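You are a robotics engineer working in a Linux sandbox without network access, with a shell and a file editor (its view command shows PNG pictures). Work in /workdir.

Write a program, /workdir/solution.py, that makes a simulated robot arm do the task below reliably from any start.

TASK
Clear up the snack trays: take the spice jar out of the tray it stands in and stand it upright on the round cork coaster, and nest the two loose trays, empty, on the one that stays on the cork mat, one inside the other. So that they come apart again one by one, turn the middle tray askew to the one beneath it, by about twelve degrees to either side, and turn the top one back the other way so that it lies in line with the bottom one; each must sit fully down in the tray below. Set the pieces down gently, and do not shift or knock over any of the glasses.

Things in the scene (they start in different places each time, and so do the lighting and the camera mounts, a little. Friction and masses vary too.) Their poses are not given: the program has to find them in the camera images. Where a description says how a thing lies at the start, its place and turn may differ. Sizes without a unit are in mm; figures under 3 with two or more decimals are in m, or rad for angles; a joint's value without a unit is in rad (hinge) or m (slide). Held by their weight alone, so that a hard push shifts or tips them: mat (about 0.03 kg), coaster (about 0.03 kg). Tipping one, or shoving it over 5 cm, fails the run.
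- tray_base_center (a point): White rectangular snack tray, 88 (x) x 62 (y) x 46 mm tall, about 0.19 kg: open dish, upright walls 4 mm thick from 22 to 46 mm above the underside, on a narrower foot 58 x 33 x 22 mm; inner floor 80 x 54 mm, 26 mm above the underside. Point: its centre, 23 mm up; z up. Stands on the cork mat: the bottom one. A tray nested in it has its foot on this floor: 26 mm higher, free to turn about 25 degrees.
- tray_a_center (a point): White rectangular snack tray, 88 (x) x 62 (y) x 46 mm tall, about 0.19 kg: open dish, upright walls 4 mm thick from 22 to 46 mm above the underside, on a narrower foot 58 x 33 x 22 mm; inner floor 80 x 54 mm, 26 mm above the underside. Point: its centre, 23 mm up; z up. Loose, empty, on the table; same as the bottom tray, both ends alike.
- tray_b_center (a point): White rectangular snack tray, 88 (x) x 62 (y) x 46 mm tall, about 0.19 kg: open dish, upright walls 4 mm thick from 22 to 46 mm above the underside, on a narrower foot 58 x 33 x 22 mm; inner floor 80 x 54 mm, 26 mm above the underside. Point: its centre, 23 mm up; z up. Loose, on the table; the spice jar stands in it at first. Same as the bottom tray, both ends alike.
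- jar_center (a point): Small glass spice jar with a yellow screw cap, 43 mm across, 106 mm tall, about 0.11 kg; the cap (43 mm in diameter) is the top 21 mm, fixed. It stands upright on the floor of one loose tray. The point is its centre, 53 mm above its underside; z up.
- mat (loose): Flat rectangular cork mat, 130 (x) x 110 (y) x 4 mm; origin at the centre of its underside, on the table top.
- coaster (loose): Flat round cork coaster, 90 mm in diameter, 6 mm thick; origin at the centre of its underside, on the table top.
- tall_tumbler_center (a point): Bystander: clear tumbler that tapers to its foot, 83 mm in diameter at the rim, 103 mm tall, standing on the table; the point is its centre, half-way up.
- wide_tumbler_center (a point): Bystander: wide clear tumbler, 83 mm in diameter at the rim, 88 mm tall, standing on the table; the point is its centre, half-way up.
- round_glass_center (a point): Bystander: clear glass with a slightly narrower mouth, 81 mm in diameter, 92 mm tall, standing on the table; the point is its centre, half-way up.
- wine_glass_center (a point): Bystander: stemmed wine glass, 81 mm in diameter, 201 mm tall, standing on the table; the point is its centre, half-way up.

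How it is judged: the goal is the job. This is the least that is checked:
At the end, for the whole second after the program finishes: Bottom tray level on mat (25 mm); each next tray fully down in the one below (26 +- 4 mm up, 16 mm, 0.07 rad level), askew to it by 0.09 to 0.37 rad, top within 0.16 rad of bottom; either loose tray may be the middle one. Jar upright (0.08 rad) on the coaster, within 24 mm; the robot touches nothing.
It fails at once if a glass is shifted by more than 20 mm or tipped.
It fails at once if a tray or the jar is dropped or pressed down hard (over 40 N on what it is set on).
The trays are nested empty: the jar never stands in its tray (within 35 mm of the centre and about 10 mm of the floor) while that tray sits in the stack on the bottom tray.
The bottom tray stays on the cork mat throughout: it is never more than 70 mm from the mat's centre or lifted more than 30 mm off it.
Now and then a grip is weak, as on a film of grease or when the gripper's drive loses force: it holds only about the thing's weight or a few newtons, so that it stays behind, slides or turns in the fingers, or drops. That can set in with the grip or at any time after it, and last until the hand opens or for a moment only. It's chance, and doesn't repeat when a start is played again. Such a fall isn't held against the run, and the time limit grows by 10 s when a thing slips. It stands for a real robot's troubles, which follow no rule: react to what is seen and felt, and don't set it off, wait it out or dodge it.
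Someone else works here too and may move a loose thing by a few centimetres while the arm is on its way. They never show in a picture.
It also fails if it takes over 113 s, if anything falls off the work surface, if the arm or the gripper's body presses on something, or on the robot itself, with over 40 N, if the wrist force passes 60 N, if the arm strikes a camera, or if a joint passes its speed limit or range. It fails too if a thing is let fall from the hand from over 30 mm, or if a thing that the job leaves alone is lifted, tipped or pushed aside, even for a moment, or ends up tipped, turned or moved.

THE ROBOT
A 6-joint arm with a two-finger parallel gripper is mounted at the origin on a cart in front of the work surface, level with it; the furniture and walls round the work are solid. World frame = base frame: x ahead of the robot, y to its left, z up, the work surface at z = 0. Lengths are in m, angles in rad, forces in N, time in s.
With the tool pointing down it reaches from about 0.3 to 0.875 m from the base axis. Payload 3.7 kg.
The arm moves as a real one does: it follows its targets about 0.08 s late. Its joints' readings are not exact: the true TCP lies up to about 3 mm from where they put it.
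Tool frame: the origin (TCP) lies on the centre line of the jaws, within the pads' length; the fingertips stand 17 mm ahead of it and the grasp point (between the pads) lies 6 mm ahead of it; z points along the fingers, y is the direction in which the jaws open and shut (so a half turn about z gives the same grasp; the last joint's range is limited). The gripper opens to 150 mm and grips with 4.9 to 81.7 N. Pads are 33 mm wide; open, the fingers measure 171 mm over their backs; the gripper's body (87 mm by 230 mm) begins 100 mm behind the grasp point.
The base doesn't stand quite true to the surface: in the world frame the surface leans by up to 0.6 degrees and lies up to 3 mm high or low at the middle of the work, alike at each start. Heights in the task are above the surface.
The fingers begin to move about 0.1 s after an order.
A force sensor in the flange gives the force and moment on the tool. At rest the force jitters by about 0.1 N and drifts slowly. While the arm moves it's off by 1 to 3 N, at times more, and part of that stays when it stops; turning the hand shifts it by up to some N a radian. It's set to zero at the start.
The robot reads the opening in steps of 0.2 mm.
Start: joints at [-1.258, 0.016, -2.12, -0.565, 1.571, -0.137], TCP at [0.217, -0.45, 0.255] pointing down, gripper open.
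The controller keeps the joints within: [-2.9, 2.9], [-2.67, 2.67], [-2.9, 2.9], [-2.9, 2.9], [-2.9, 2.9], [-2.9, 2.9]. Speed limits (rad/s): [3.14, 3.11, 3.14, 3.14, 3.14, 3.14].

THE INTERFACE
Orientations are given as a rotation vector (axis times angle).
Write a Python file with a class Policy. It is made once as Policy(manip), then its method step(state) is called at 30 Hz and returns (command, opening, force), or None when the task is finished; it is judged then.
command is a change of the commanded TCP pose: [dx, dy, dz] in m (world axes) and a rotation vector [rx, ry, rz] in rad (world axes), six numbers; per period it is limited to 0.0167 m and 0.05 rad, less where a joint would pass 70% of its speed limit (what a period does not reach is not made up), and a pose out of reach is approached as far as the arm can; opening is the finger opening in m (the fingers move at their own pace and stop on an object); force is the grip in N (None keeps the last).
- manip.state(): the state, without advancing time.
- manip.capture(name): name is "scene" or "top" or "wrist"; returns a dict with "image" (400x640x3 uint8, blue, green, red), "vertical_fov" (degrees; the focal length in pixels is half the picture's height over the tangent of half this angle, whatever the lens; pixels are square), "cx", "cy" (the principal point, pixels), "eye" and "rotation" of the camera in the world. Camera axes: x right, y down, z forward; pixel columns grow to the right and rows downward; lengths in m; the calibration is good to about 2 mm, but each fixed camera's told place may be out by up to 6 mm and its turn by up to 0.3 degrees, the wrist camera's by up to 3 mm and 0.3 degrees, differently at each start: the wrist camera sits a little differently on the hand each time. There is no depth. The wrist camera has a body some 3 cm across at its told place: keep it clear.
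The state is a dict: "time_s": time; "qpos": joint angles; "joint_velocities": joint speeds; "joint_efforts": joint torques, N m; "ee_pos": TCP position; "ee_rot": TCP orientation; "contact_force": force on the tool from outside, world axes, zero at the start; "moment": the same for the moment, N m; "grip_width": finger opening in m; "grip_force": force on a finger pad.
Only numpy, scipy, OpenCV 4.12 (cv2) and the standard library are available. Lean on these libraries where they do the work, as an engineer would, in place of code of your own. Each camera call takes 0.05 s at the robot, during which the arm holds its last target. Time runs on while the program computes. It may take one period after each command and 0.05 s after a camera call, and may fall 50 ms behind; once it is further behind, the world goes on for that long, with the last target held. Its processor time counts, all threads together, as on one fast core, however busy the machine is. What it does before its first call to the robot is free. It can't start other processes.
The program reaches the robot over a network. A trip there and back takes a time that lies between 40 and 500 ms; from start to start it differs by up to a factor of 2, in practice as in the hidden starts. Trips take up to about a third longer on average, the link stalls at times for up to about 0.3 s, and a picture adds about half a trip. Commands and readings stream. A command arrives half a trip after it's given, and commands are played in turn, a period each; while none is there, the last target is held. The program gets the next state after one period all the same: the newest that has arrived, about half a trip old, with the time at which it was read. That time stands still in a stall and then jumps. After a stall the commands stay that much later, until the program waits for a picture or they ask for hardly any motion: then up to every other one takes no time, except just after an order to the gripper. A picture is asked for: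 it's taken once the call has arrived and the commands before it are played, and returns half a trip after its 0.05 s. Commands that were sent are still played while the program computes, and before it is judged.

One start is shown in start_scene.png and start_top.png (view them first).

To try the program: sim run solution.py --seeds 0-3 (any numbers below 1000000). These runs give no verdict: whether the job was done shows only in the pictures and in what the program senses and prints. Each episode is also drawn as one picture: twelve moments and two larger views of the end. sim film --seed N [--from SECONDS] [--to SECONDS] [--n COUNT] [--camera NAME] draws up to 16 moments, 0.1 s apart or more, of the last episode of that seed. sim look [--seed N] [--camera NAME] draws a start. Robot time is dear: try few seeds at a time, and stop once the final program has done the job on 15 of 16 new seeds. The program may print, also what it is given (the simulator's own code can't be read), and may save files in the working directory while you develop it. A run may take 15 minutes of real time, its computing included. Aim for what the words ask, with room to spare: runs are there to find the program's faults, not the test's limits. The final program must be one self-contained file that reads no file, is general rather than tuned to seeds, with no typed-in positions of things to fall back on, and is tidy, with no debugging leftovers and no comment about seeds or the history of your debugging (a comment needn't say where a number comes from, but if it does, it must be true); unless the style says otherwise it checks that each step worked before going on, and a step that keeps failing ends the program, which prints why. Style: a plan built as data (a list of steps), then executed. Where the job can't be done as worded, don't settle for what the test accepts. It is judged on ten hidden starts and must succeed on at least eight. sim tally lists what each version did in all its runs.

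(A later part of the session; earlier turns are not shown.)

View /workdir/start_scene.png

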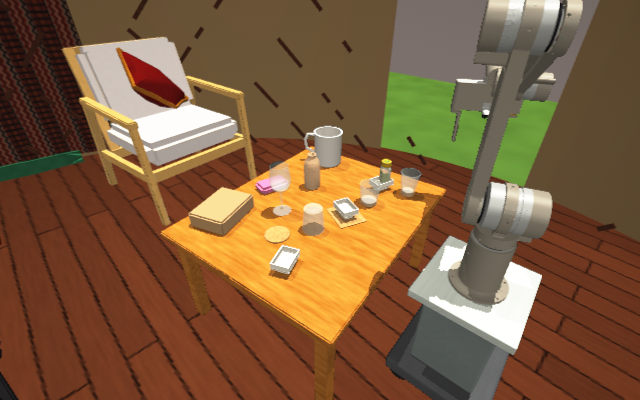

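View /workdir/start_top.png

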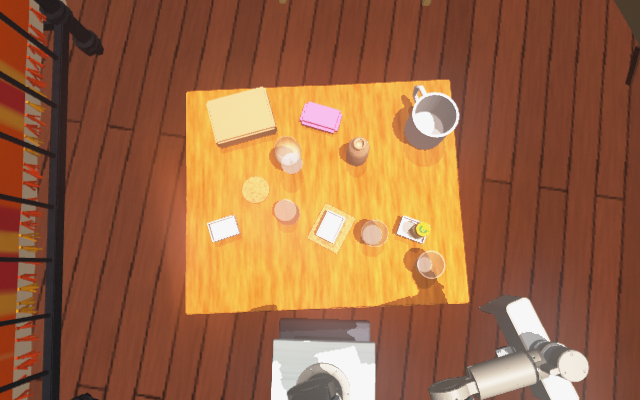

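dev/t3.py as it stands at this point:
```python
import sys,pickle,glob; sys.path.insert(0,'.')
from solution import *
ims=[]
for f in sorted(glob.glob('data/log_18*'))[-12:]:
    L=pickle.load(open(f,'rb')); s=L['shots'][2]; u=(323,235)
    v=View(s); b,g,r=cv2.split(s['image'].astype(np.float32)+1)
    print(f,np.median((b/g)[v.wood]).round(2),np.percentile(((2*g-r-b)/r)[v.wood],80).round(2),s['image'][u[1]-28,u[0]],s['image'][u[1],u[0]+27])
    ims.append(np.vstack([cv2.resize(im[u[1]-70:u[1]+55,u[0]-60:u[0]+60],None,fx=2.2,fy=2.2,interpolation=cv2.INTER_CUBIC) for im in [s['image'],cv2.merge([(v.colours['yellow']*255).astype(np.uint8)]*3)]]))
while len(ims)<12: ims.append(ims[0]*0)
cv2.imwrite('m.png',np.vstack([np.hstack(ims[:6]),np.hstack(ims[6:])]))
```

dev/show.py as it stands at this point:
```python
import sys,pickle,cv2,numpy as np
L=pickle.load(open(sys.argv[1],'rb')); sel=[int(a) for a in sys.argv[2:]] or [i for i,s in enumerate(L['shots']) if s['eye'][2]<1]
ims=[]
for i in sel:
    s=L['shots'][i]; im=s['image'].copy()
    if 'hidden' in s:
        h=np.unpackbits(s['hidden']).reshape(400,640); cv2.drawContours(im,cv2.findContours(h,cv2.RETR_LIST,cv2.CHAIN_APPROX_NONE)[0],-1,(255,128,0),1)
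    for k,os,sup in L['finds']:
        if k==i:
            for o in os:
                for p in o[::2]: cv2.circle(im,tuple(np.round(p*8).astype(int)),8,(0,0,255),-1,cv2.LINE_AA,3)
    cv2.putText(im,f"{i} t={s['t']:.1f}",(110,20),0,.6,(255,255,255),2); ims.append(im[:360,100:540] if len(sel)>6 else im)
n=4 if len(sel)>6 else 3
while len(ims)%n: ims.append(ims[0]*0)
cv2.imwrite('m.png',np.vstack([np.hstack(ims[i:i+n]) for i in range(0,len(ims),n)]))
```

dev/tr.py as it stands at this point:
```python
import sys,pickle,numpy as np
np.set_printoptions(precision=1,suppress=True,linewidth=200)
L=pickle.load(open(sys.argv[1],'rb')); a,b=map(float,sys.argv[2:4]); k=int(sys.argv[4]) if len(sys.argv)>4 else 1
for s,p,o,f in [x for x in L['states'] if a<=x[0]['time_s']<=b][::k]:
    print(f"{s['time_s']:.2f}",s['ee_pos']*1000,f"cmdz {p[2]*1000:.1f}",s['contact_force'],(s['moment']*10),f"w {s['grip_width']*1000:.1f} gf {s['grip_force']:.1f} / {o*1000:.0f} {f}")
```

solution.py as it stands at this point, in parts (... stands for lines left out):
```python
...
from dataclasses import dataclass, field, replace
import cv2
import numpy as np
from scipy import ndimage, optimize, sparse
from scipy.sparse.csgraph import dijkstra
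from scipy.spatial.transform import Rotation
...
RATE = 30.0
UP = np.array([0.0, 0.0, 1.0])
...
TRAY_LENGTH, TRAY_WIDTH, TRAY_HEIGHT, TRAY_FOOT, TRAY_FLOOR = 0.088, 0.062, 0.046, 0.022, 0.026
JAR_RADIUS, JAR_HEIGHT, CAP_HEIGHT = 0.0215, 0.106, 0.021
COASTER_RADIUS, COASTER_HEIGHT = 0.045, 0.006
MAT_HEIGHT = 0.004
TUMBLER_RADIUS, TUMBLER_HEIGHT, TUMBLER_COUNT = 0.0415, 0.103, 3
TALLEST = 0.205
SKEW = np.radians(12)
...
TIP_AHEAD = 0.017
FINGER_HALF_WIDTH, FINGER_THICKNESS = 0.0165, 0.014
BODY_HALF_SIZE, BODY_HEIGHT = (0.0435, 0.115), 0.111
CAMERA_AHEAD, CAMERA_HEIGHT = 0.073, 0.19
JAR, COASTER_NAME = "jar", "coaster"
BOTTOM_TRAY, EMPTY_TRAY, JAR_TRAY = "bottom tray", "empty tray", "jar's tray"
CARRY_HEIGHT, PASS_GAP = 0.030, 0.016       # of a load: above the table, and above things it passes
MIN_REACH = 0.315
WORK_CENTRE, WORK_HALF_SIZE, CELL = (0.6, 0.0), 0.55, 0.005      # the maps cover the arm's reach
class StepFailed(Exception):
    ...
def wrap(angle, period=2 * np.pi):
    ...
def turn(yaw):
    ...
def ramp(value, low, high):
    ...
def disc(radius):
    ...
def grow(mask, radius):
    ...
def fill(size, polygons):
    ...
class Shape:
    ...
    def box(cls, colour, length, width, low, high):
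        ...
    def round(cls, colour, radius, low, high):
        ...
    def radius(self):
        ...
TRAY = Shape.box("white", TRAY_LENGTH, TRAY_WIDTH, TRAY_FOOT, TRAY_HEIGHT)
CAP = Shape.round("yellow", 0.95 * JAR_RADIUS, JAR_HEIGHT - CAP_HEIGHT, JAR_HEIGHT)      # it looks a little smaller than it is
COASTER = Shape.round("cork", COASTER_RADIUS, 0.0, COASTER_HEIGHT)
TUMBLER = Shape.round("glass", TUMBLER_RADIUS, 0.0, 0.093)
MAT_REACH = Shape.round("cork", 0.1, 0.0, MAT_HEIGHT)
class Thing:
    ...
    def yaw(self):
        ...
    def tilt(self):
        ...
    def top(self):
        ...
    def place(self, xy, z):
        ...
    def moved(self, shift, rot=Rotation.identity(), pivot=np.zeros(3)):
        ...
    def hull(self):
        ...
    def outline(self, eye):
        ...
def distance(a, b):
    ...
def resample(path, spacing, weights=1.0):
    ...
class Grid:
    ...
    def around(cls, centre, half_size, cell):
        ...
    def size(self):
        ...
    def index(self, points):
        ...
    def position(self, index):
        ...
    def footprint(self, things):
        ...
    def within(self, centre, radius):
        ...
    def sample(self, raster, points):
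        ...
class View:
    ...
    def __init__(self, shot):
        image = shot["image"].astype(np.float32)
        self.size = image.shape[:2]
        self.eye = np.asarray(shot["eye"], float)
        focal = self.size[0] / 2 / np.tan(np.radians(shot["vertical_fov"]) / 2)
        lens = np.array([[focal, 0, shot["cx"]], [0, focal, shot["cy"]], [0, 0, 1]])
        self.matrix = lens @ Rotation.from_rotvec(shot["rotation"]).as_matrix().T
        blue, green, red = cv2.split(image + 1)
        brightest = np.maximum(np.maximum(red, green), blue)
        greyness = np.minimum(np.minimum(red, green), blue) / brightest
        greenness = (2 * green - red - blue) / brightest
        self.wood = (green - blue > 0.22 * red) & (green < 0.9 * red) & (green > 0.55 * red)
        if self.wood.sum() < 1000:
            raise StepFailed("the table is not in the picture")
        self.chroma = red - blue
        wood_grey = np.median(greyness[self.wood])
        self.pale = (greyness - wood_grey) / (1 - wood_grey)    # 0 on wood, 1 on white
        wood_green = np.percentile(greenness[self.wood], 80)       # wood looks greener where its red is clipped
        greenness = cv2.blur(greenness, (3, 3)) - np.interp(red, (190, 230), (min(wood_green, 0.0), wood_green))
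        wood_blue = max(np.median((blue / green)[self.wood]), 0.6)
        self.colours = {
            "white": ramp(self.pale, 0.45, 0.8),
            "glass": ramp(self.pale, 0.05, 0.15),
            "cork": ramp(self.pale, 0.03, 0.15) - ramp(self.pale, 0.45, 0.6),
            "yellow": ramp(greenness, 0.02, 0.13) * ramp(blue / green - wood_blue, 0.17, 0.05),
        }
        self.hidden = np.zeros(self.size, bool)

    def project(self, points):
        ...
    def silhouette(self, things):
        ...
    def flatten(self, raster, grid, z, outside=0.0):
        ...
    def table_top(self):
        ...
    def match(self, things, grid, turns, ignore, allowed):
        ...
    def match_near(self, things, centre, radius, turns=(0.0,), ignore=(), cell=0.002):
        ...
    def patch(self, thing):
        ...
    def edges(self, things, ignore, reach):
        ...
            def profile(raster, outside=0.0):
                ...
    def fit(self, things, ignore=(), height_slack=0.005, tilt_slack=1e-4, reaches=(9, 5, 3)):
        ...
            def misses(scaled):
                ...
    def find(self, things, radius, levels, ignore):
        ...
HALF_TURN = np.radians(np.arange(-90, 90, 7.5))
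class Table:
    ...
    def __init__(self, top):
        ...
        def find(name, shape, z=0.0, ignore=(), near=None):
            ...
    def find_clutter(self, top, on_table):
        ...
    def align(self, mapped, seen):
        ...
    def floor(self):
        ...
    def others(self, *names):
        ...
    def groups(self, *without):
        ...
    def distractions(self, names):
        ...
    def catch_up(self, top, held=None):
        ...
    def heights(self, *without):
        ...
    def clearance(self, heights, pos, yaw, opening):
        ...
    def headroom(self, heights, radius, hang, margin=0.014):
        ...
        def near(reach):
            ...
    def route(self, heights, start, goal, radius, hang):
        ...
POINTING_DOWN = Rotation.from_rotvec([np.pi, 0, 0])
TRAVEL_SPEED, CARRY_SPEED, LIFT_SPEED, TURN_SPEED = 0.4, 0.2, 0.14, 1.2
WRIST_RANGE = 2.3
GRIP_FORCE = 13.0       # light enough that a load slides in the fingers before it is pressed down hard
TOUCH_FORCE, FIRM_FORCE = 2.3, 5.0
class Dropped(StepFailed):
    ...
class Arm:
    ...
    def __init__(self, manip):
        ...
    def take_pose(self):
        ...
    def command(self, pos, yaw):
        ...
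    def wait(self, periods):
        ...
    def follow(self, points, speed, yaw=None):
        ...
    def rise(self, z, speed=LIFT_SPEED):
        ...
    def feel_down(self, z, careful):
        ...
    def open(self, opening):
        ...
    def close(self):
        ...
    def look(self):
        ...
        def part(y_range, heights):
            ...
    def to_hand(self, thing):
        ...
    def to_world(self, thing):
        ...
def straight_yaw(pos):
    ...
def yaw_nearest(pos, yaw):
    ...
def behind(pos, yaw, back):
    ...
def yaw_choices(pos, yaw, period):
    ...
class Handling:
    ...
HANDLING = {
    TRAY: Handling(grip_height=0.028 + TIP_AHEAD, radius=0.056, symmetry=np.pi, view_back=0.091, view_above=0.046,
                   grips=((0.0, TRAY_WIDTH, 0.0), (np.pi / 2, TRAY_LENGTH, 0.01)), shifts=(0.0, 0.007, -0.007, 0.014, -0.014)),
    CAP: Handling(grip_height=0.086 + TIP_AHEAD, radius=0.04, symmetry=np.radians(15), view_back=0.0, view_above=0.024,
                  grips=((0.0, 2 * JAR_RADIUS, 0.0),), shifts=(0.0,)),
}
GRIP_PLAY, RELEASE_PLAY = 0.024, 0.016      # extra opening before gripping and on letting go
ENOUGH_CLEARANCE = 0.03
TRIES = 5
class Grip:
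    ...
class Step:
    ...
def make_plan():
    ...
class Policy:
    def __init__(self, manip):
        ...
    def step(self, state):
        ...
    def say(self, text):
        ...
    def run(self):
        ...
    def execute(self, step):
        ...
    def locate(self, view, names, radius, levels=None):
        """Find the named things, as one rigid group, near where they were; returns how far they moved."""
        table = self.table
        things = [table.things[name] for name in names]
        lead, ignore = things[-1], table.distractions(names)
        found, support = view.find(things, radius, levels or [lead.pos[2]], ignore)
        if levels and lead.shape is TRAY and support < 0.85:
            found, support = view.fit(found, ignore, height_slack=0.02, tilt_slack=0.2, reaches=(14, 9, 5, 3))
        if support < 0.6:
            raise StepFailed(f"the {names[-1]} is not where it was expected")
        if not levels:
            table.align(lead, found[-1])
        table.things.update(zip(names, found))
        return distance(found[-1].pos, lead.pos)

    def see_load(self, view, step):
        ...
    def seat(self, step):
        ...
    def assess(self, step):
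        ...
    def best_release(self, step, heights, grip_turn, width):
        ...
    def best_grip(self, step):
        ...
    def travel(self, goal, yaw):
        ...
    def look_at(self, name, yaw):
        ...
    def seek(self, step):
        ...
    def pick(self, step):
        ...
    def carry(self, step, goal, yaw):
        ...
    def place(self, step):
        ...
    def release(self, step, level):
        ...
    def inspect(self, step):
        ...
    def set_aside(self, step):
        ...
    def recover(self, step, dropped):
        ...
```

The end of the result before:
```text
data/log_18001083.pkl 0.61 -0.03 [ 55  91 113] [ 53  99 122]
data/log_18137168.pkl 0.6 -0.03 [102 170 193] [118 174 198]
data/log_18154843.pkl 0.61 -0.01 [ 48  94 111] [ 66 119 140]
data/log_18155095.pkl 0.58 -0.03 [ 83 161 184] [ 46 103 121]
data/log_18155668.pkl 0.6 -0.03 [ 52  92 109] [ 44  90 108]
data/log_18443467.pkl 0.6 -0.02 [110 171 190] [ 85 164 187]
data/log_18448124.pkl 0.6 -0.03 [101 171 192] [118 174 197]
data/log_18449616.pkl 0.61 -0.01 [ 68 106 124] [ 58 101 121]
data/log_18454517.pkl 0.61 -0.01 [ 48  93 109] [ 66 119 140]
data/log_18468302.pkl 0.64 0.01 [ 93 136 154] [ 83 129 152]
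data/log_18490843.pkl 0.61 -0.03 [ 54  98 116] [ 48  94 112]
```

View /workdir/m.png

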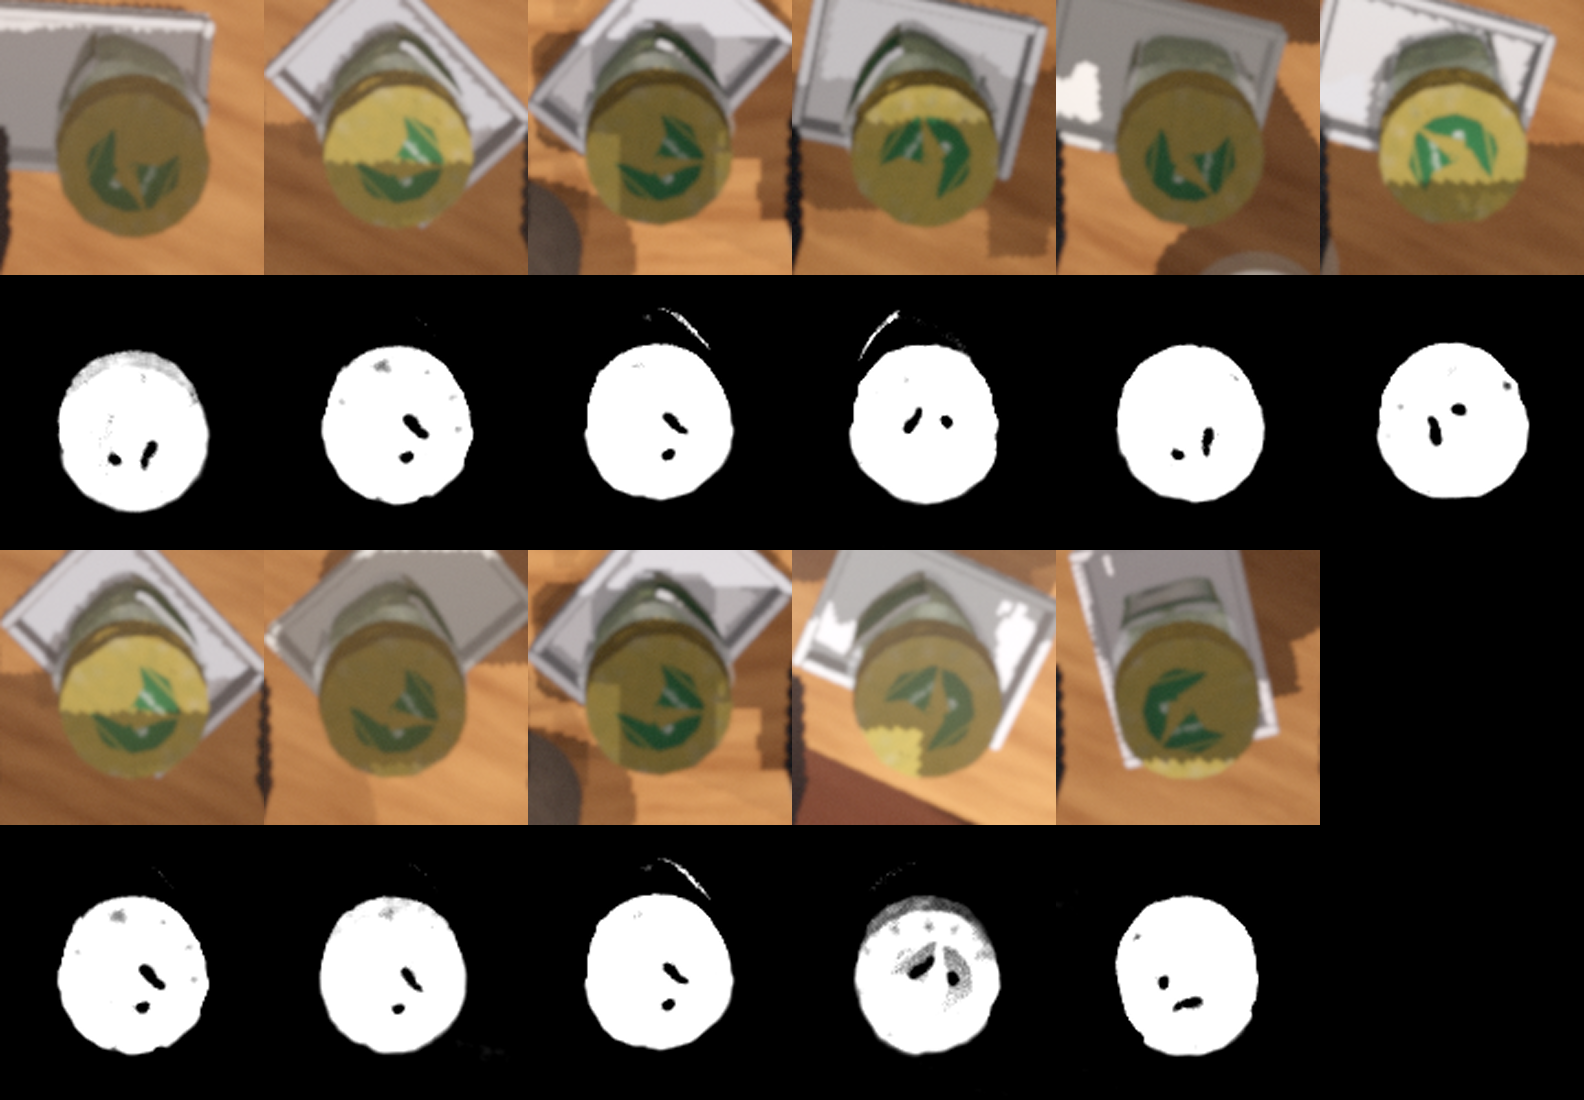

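```bash
cd /workdir; python3 - <<'E'
s=open('solution.py').read()
i=s.index("        greenness = (2 * green"); j=s.index("        self.colours = {")
s=s[:i]+'''        self.wood = (green - blue > 0.22 * red) & (green < 0.9 * red) & (green > 0.55 * red)
        if self.wood.sum() < 1000:
            raise StepFailed("the table is not in the picture")
        self.chroma = red - blue
        wood_grey = np.median(greyness[self.wood])
        self.pale = (greyness - wood_grey) / (1 - wood_grey)    # 0 on wood, 1 on white
        hue = (green - blue) / np.maximum(brightest - blue, 8)  # 0 for red, 1 for yellow and green
        wood_hue = np.percentile(hue[self.wood], 80)            # higher where the wood's red is clipped
        yellower = cv2.blur(hue, (3, 3)) - np.interp(red, (190, 230), (min(wood_hue, 0.5), wood_hue))
        bluer = blue / green - max(np.median((blue / green)[self.wood]), 0.6)
'''+s[j:]
s=s.replace("ramp(greenness, 0.02, 0.13) * ramp(blue / green - wood_blue, 0.17, 0.05)","ramp(yellower, 0.03, 0.11) * ramp(bluer, 0.17, 0.07)")
s=s.replace('''        if support < 0.6:
            raise StepFailed(f"the {names[-1]} is not''','''        if support < (0.6 if lead.shape is TRAY else 0.4):
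            raise StepFailed(f"the {names[-1]} is not''')
open('solution.py','w').write(s)
E
python3 dev/t3.py >/dev/null;  python3 dev/t1.py | awk '{print $NF}' | tr '\n' ' '
```

View /workdir/m.png

```text
0.005 0.06445026397705078 0.009 0.015 0.004 0.002 0.013 0.005 0.004 0.008 0.012 0.008 0.003 0.017 0.016 0.013 0.005 0.005 0.012 0.013 0.006 0.007 0.003 0.005 0.014 0.006 0.008 0.009 0.003 0.011 0.019 0.011 0.006 0.011 0.006 0.008 0.006 0.007 0.013 0.001 0.011
```

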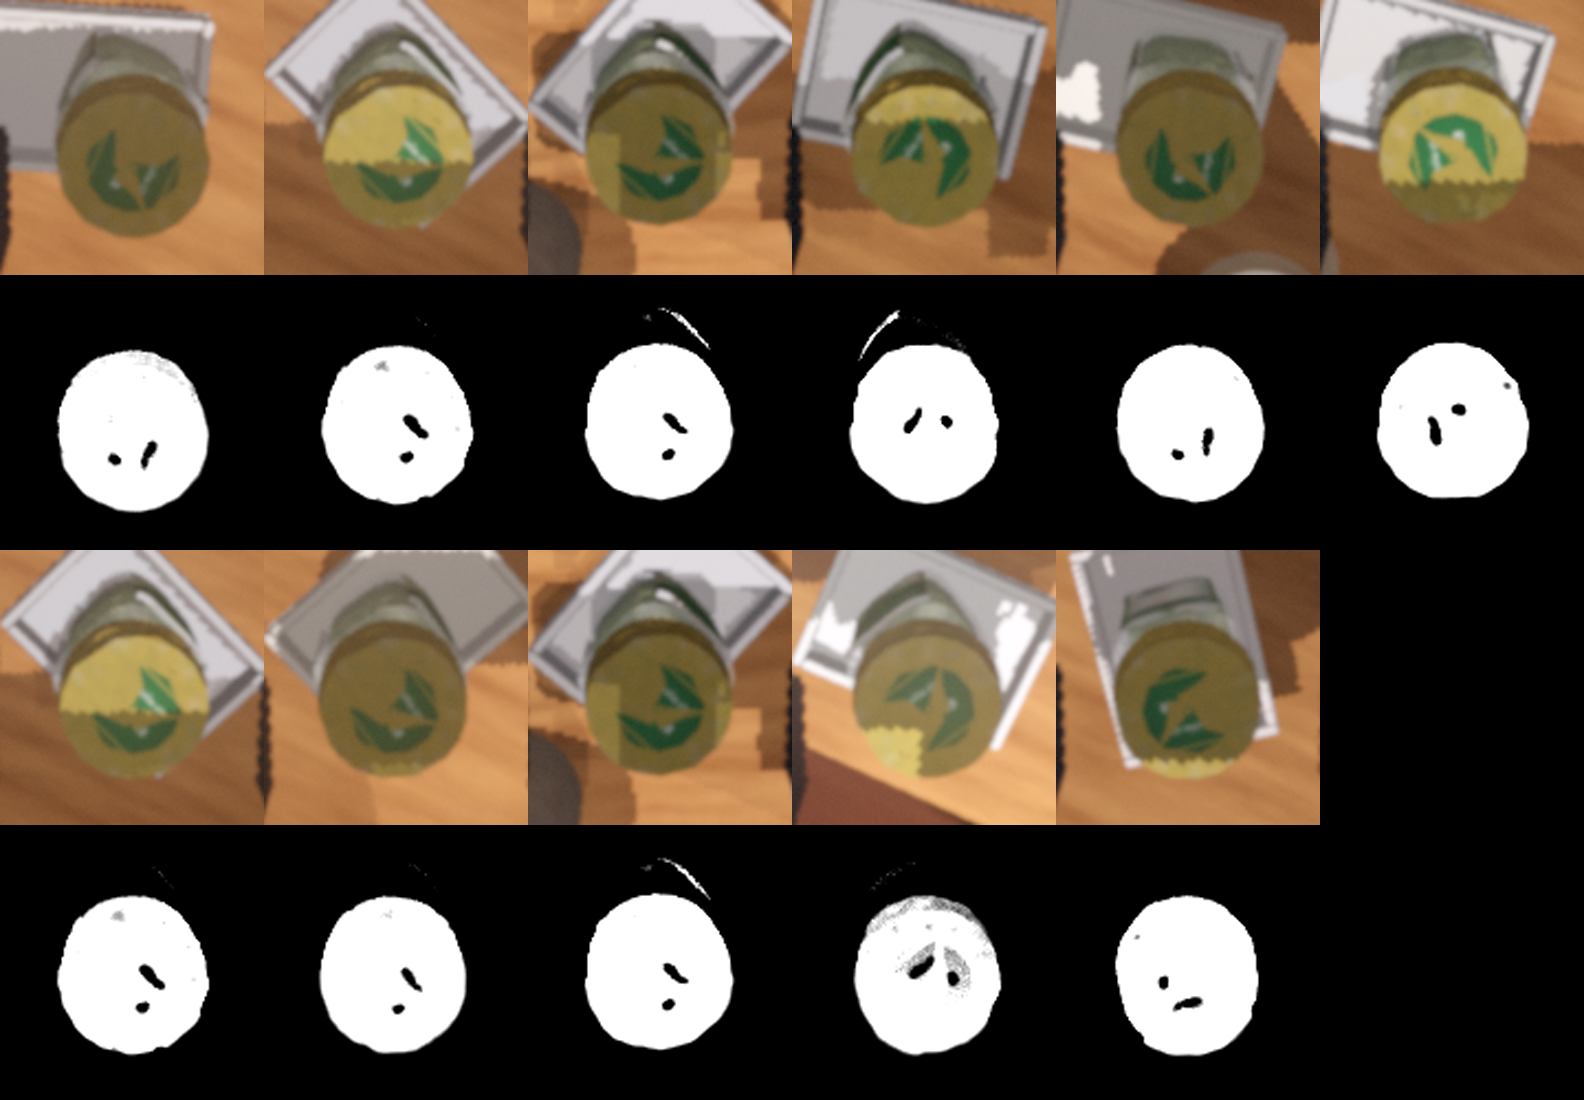

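```bash
cd /workdir; cat > dev/inject.py <<'E'

_s2, _ex = Policy.step, Policy.execute
def _e(self, step):
    self.cur = step
    return _ex(self, step)
Policy.execute = _e
_st = dict(done=set(), left=0, n=0)
def _s3(self, state):
    r = _s2(self, state)
    if r is None: return r
    if self.load is not None and self.arm.held_width:
        _st['n'] += 1
        name = self.cur.thing; kind, val = INJECT.get(name, ('no', 0))
        d = distance(self.arm.pos, self.seat(self.cur))
        if name not in _st['done'] and ((kind == 't' and _st['n'] >= val * 30) or (kind == 'd' and d < val and (name == JAR or self.arm.pos[2] > .1) and _st.get('seen', True))):
            _st['done'].add(name); _st['left'] = 10; _st['w'] = self.arm.held_width + 0.003
            self.say(f"INJECT {name} at {np.round(self.arm.pos,3)}")
    else: _st['n'] = 0
    if _st['left']:
        _st['left'] -= 1; return r[0], _st['w'], r[2]
    return r
Policy.step = _s3
E
cat > dev/inj.sh <<'E'
cd /workdir; cat solution.py dev/tail.py dev/inject.py > dev/dbg_drop.py; echo "INJECT = $2" >> dev/dbg_drop.py; sim run dev/dbg_drop.py --seeds $1
E
bash dev/inj.sh 103 "{JAR:('t',3.0),EMPTY_TRAY:('t',0.1),JAR_TRAY:('t',2.0)}"; bash dev/inj.sh 101 "{EMPTY_TRAY:('d',0.05),JAR_TRAY:('d',0.01)}"
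```

```text
seed 103: ran (22.72 s, 0.95 s of it while the program computed)
  peaks (forces smoothed over 0.04 s; joint_speed as a share of its limit): {'wrist_N': 2.47, 'joint_speed': 0.45}; upsets: ['tray_a was moved 18 mm at 3.5 s']
  printed:
     12.2 s  INJECT jar at [ 0.451 -0.003  0.133]
     12.9 s  jar onto coaster failed: it slipped out of the fingers
     14.8 s  jar onto coaster failed: the jar is not where it was expected
     16.6 s  jar onto coaster failed: the jar is not where it was expected
     18.6 s  jar onto coaster failed: the jar is not where it was expected
     20.4 s  jar onto coaster failed: the jar is not where it was expected
     21.2 s  gave up: jar onto coaster failed 5 times
    data/log_18599383.pkl
seed 103 drawn, picture: /workdir/pics/film_16_103.png
1 run
seed 101: ran (79.76 s, 3.98 s of it while the program computed)
  peaks (forces smoothed over 0.04 s; joint_speed as a share of its limit): {'wrist_N': 17.41, 'joint_speed': 0.48}
  printed:
     14.2 s  felt True high 2.4 load [  -0.1   -1.6 -104.9] w 0.042185999999999994
     16.2 s  jar onto coaster: 3.4 mm off centre, -0.7 mm in height
     27.3 s  INJECT empty tray at [0.521 0.022 0.134]
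     28.0 s  empty tray onto bottom tray failed: it slipped out of the fingers
     37.4 s  empty tray onto bottom tray failed: it has turned in the fingers
     54.4 s  felt True high -1.8 load [  0.7  -1.9 -47.1] w 0.061944
     56.4 s  empty tray onto bottom tray: 0.3 mm off centre, -0.4 mm in height, +12.2 degrees to the bottom tray
     67.3 s  INJECT jar's tray at [0.565 0.041 0.153]
     68.0 s  jar's tray onto empty tray failed: it slipped out of the fingers
     71.0 s  jar's tray onto empty tray failed: there is no room for the hand
     73.0 s  jar's tray onto empty tray failed: there is no room for the hand
     75.1 s  jar's tray onto empty tray failed: there is no room for the hand
     77.2 s  jar's tray onto empty tray failed: there is no room for the hand
     78.3 s  gave up: jar's tray onto empty tray failed 5 times
    data/log_18681950.pkl
seed 101 drawn, picture: /workdir/pics/film_17_101.png
1 run
```

```bash
cd /workdir; python3 dev/show.py data/log_18599383.pkl 2 4 5; cp m.png m0.png; python3 dev/show.py data/log_18681950.pkl $(seq 9 28 | head -16); sim film --seed 103 --from 12.1 --to 13.4 --n 12 --camera wrist
```

View /workdir/m0.png

View /workdir/m.png

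```text
picture: /workdir/pics/part_0_103.png
```

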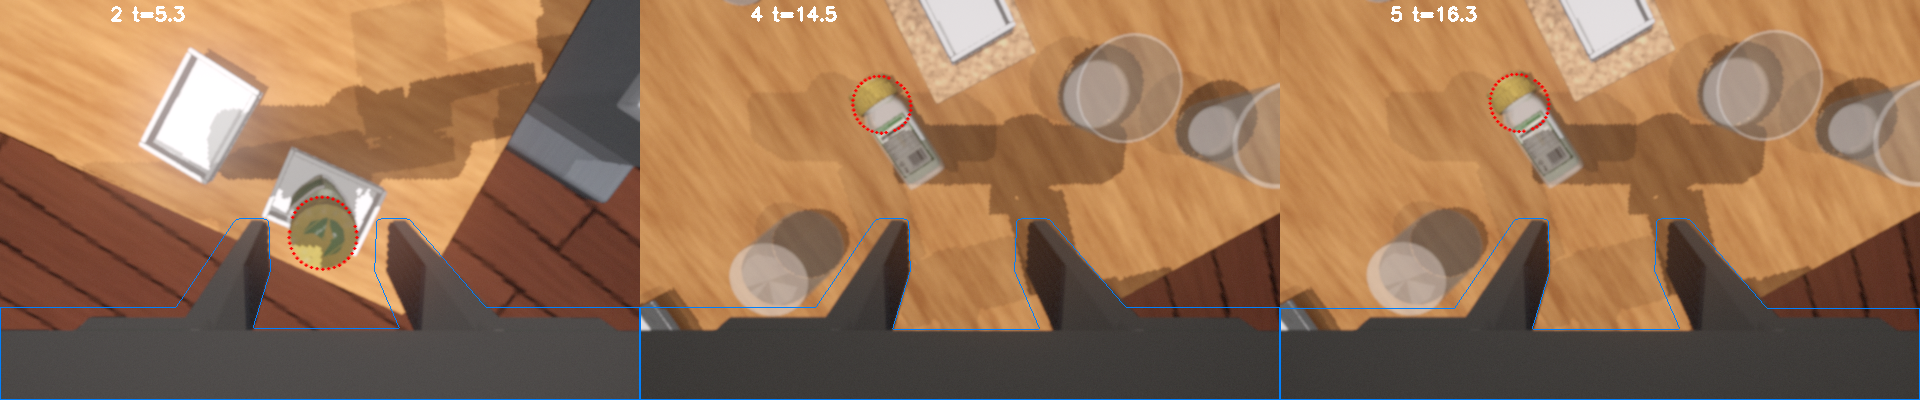

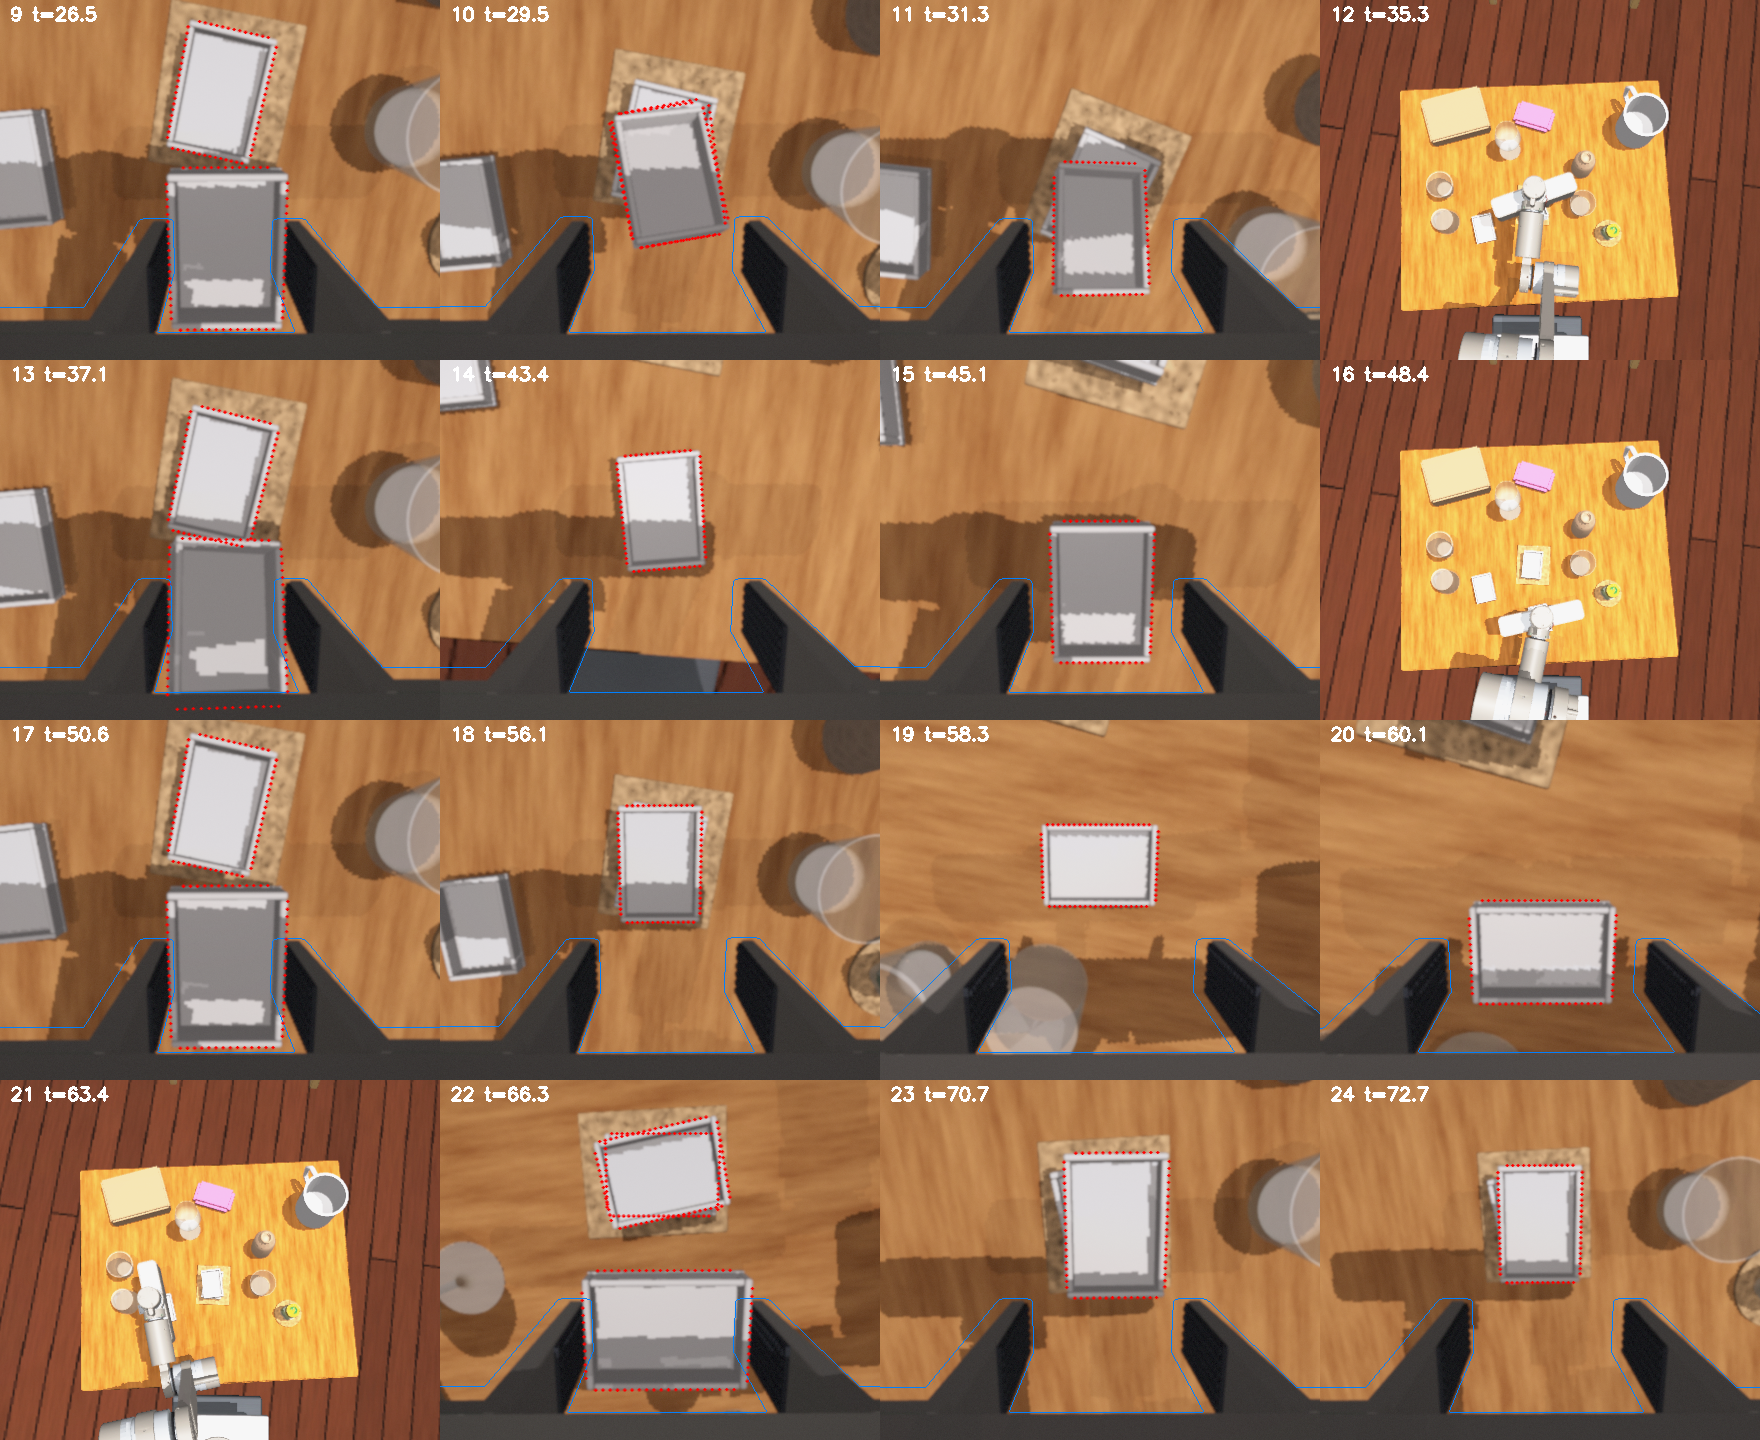

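View /workdir/pics/part_0_103.png

```bash
cd /workdir; python3 dev/tr.py data/log_18599383.pkl 12.1 13.1 2; cat > dev/scan.py <<'E'
import sys,pickle,glob,numpy as np
for f in sorted(glob.glob('data/log_*')):
    L=pickle.load(open(f,'rb')); out=[]; held=0
    for s,p,o,_ in L['states']:
        if o==0 and s['grip_force']>9: held+=1
        if o>0: held=0
        if held>5 and s['grip_force']<9: out.append((round(s['time_s'],2),round(s['grip_force'],1)))
    print(f,out[:8])
E
python3 dev/scan.py
```

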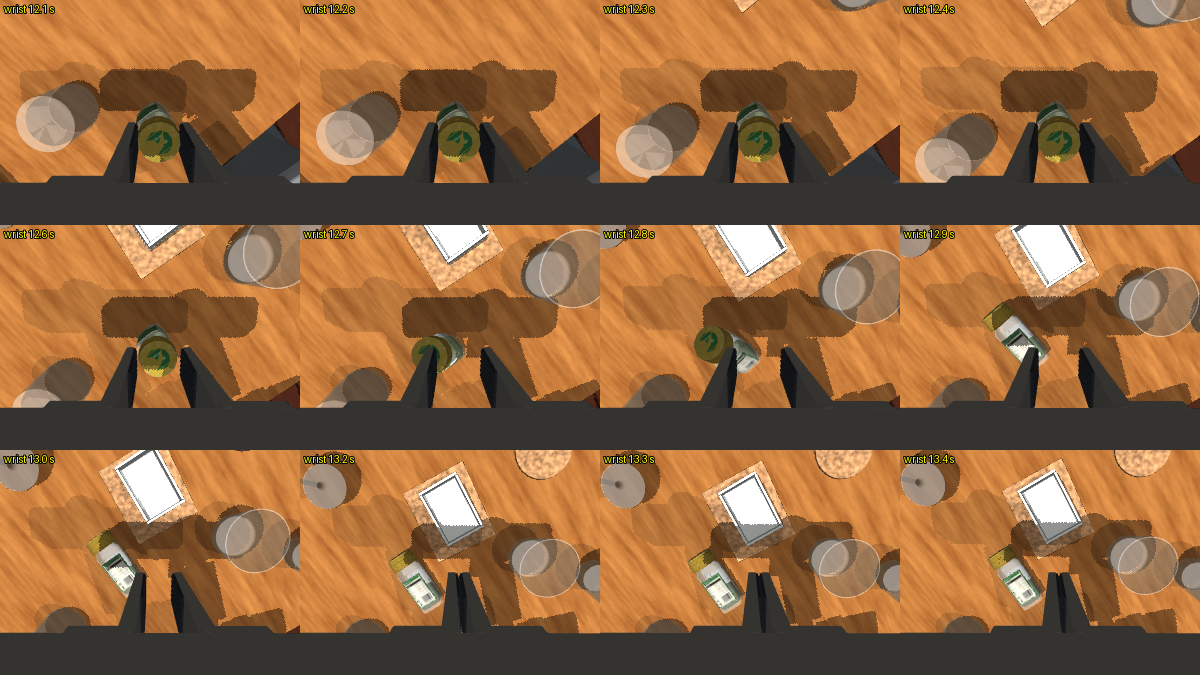

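```text
12.10 [391.3  56.4 134.1] cmdz 133.0 [-0.2  1.9 -2.5] [ 0.5  0.5 -0.5] w 42.2 gf 13.0 / 0 0
12.18 [402.4  44.5 134.1] cmdz 133.0 [-0.7  1.9 -1.7] [ 0.7  0.2 -0.4] w 42.2 gf 13.0 / 0 0
12.23 [409.2  37.6 134. ] cmdz 133.0 [ 0.2  0.5 -1.5] [ 0.6  0.4 -0.4] w 42.2 gf 13.0 / 0 0
12.31 [419.5  27.3 134. ] cmdz 133.0 [-1.5  2.1 -2.4] [ 0.8  0.3 -0.3] w 42.2 gf 13.0 / 0 0
12.38 [428.7  18.2 134. ] cmdz 133.1 [ 0.1  2.  -0.4] [ 0.6  0.  -0.1] w 42.2 gf 13.0 / 0 0
12.44 [437.9   9.  134. ] cmdz 134.2 [ 2.1  2.7 -1. ] [ 0.8  0.1 -0.2] w 42.2 gf 13.0 / 0 0
12.52 [448.2  -1.3 134. ] cmdz 137.6 [-0.4  3.  -2.4] [ 0.8  0.  -0.1] w 42.2 gf 13.0 / 0 0
12.57 [456.3  -9.3 134.1] cmdz 143.9 [-0.2  1.4  0. ] [ 0.7  0.4 -0.5] w 44.0 gf 0.0 / 0 0
12.65 [466.7 -19.6 134.3] cmdz 152.2 [0.4 1.5 0.1] [ 1.   0.2 -0.4] w 45.0 gf 0.0 / 0 0
12.72 [475.5 -28.4 134.8] cmdz 160.2 [-0.1  2.1 -0.7] [ 0.4  0.1 -0.3] w 45.2 gf 0.0 / 0 0
12.78 [483.8 -36.6 136.9] cmdz 165.7 [-0.7  1.3 -2.3] [ 0.4 -0.  -0.4] w 45.2 gf 0.0 / 0 0
12.84 [490.6 -42.8 141. ] cmdz 168.3 [-0.7  2.1 -1.1] [ 0.4 -0.3 -0. ] w 45.2 gf 0.0 / 0 0
12.91 [498.3 -48.9 147.9] cmdz 169.0 [-2.5  1.  -0.6] [ 0.6  0.4 -0.4] w 41.3 gf 0.0 / 0 0
12.98 [507.8 -55.  157.7] cmdz 169.2 [-0.4  1.9 -0.3] [ 1.1  0.4 -0.2] w 30.3 gf 0.0 / 0 0
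13.04 [516.1 -59.8 164.6] cmdz 170.9 [-0.4  2.7  0.5] [ 0.9  0.4 -0.2] w 20.3 gf 0.0 / 0 0
data/log_17661940.pkl []
data/log_17753131.pkl []
data/log_17991604.pkl []
data/log_18001083.pkl []
data/log_18137168.pkl []
data/log_18154843.pkl []
data/log_18155095.pkl []
data/log_18155668.pkl []
data/log_18443467.pkl []
data/log_18448124.pkl []
data/log_18449616.pkl []
data/log_18454517.pkl []
data/log_18468302.pkl []
data/log_18490843.pkl []
data/log_18599383.pkl [(12.55, 0.0), (12.57, 0.0), (12.62, 0.0), (12.65, 0.0), (12.68, 0.0), (12.72, 0.0), (12.75, 0.0), (12.78, 0.0)]
data/log_18681950.pkl [(27.61, 0.0), (27.63, 0.0), (27.68, 0.0), (27.71, 0.0), (27.74, 0.0), (27.77, 0.0), (27.81, 0.0), (27.84, 0.0)]
```

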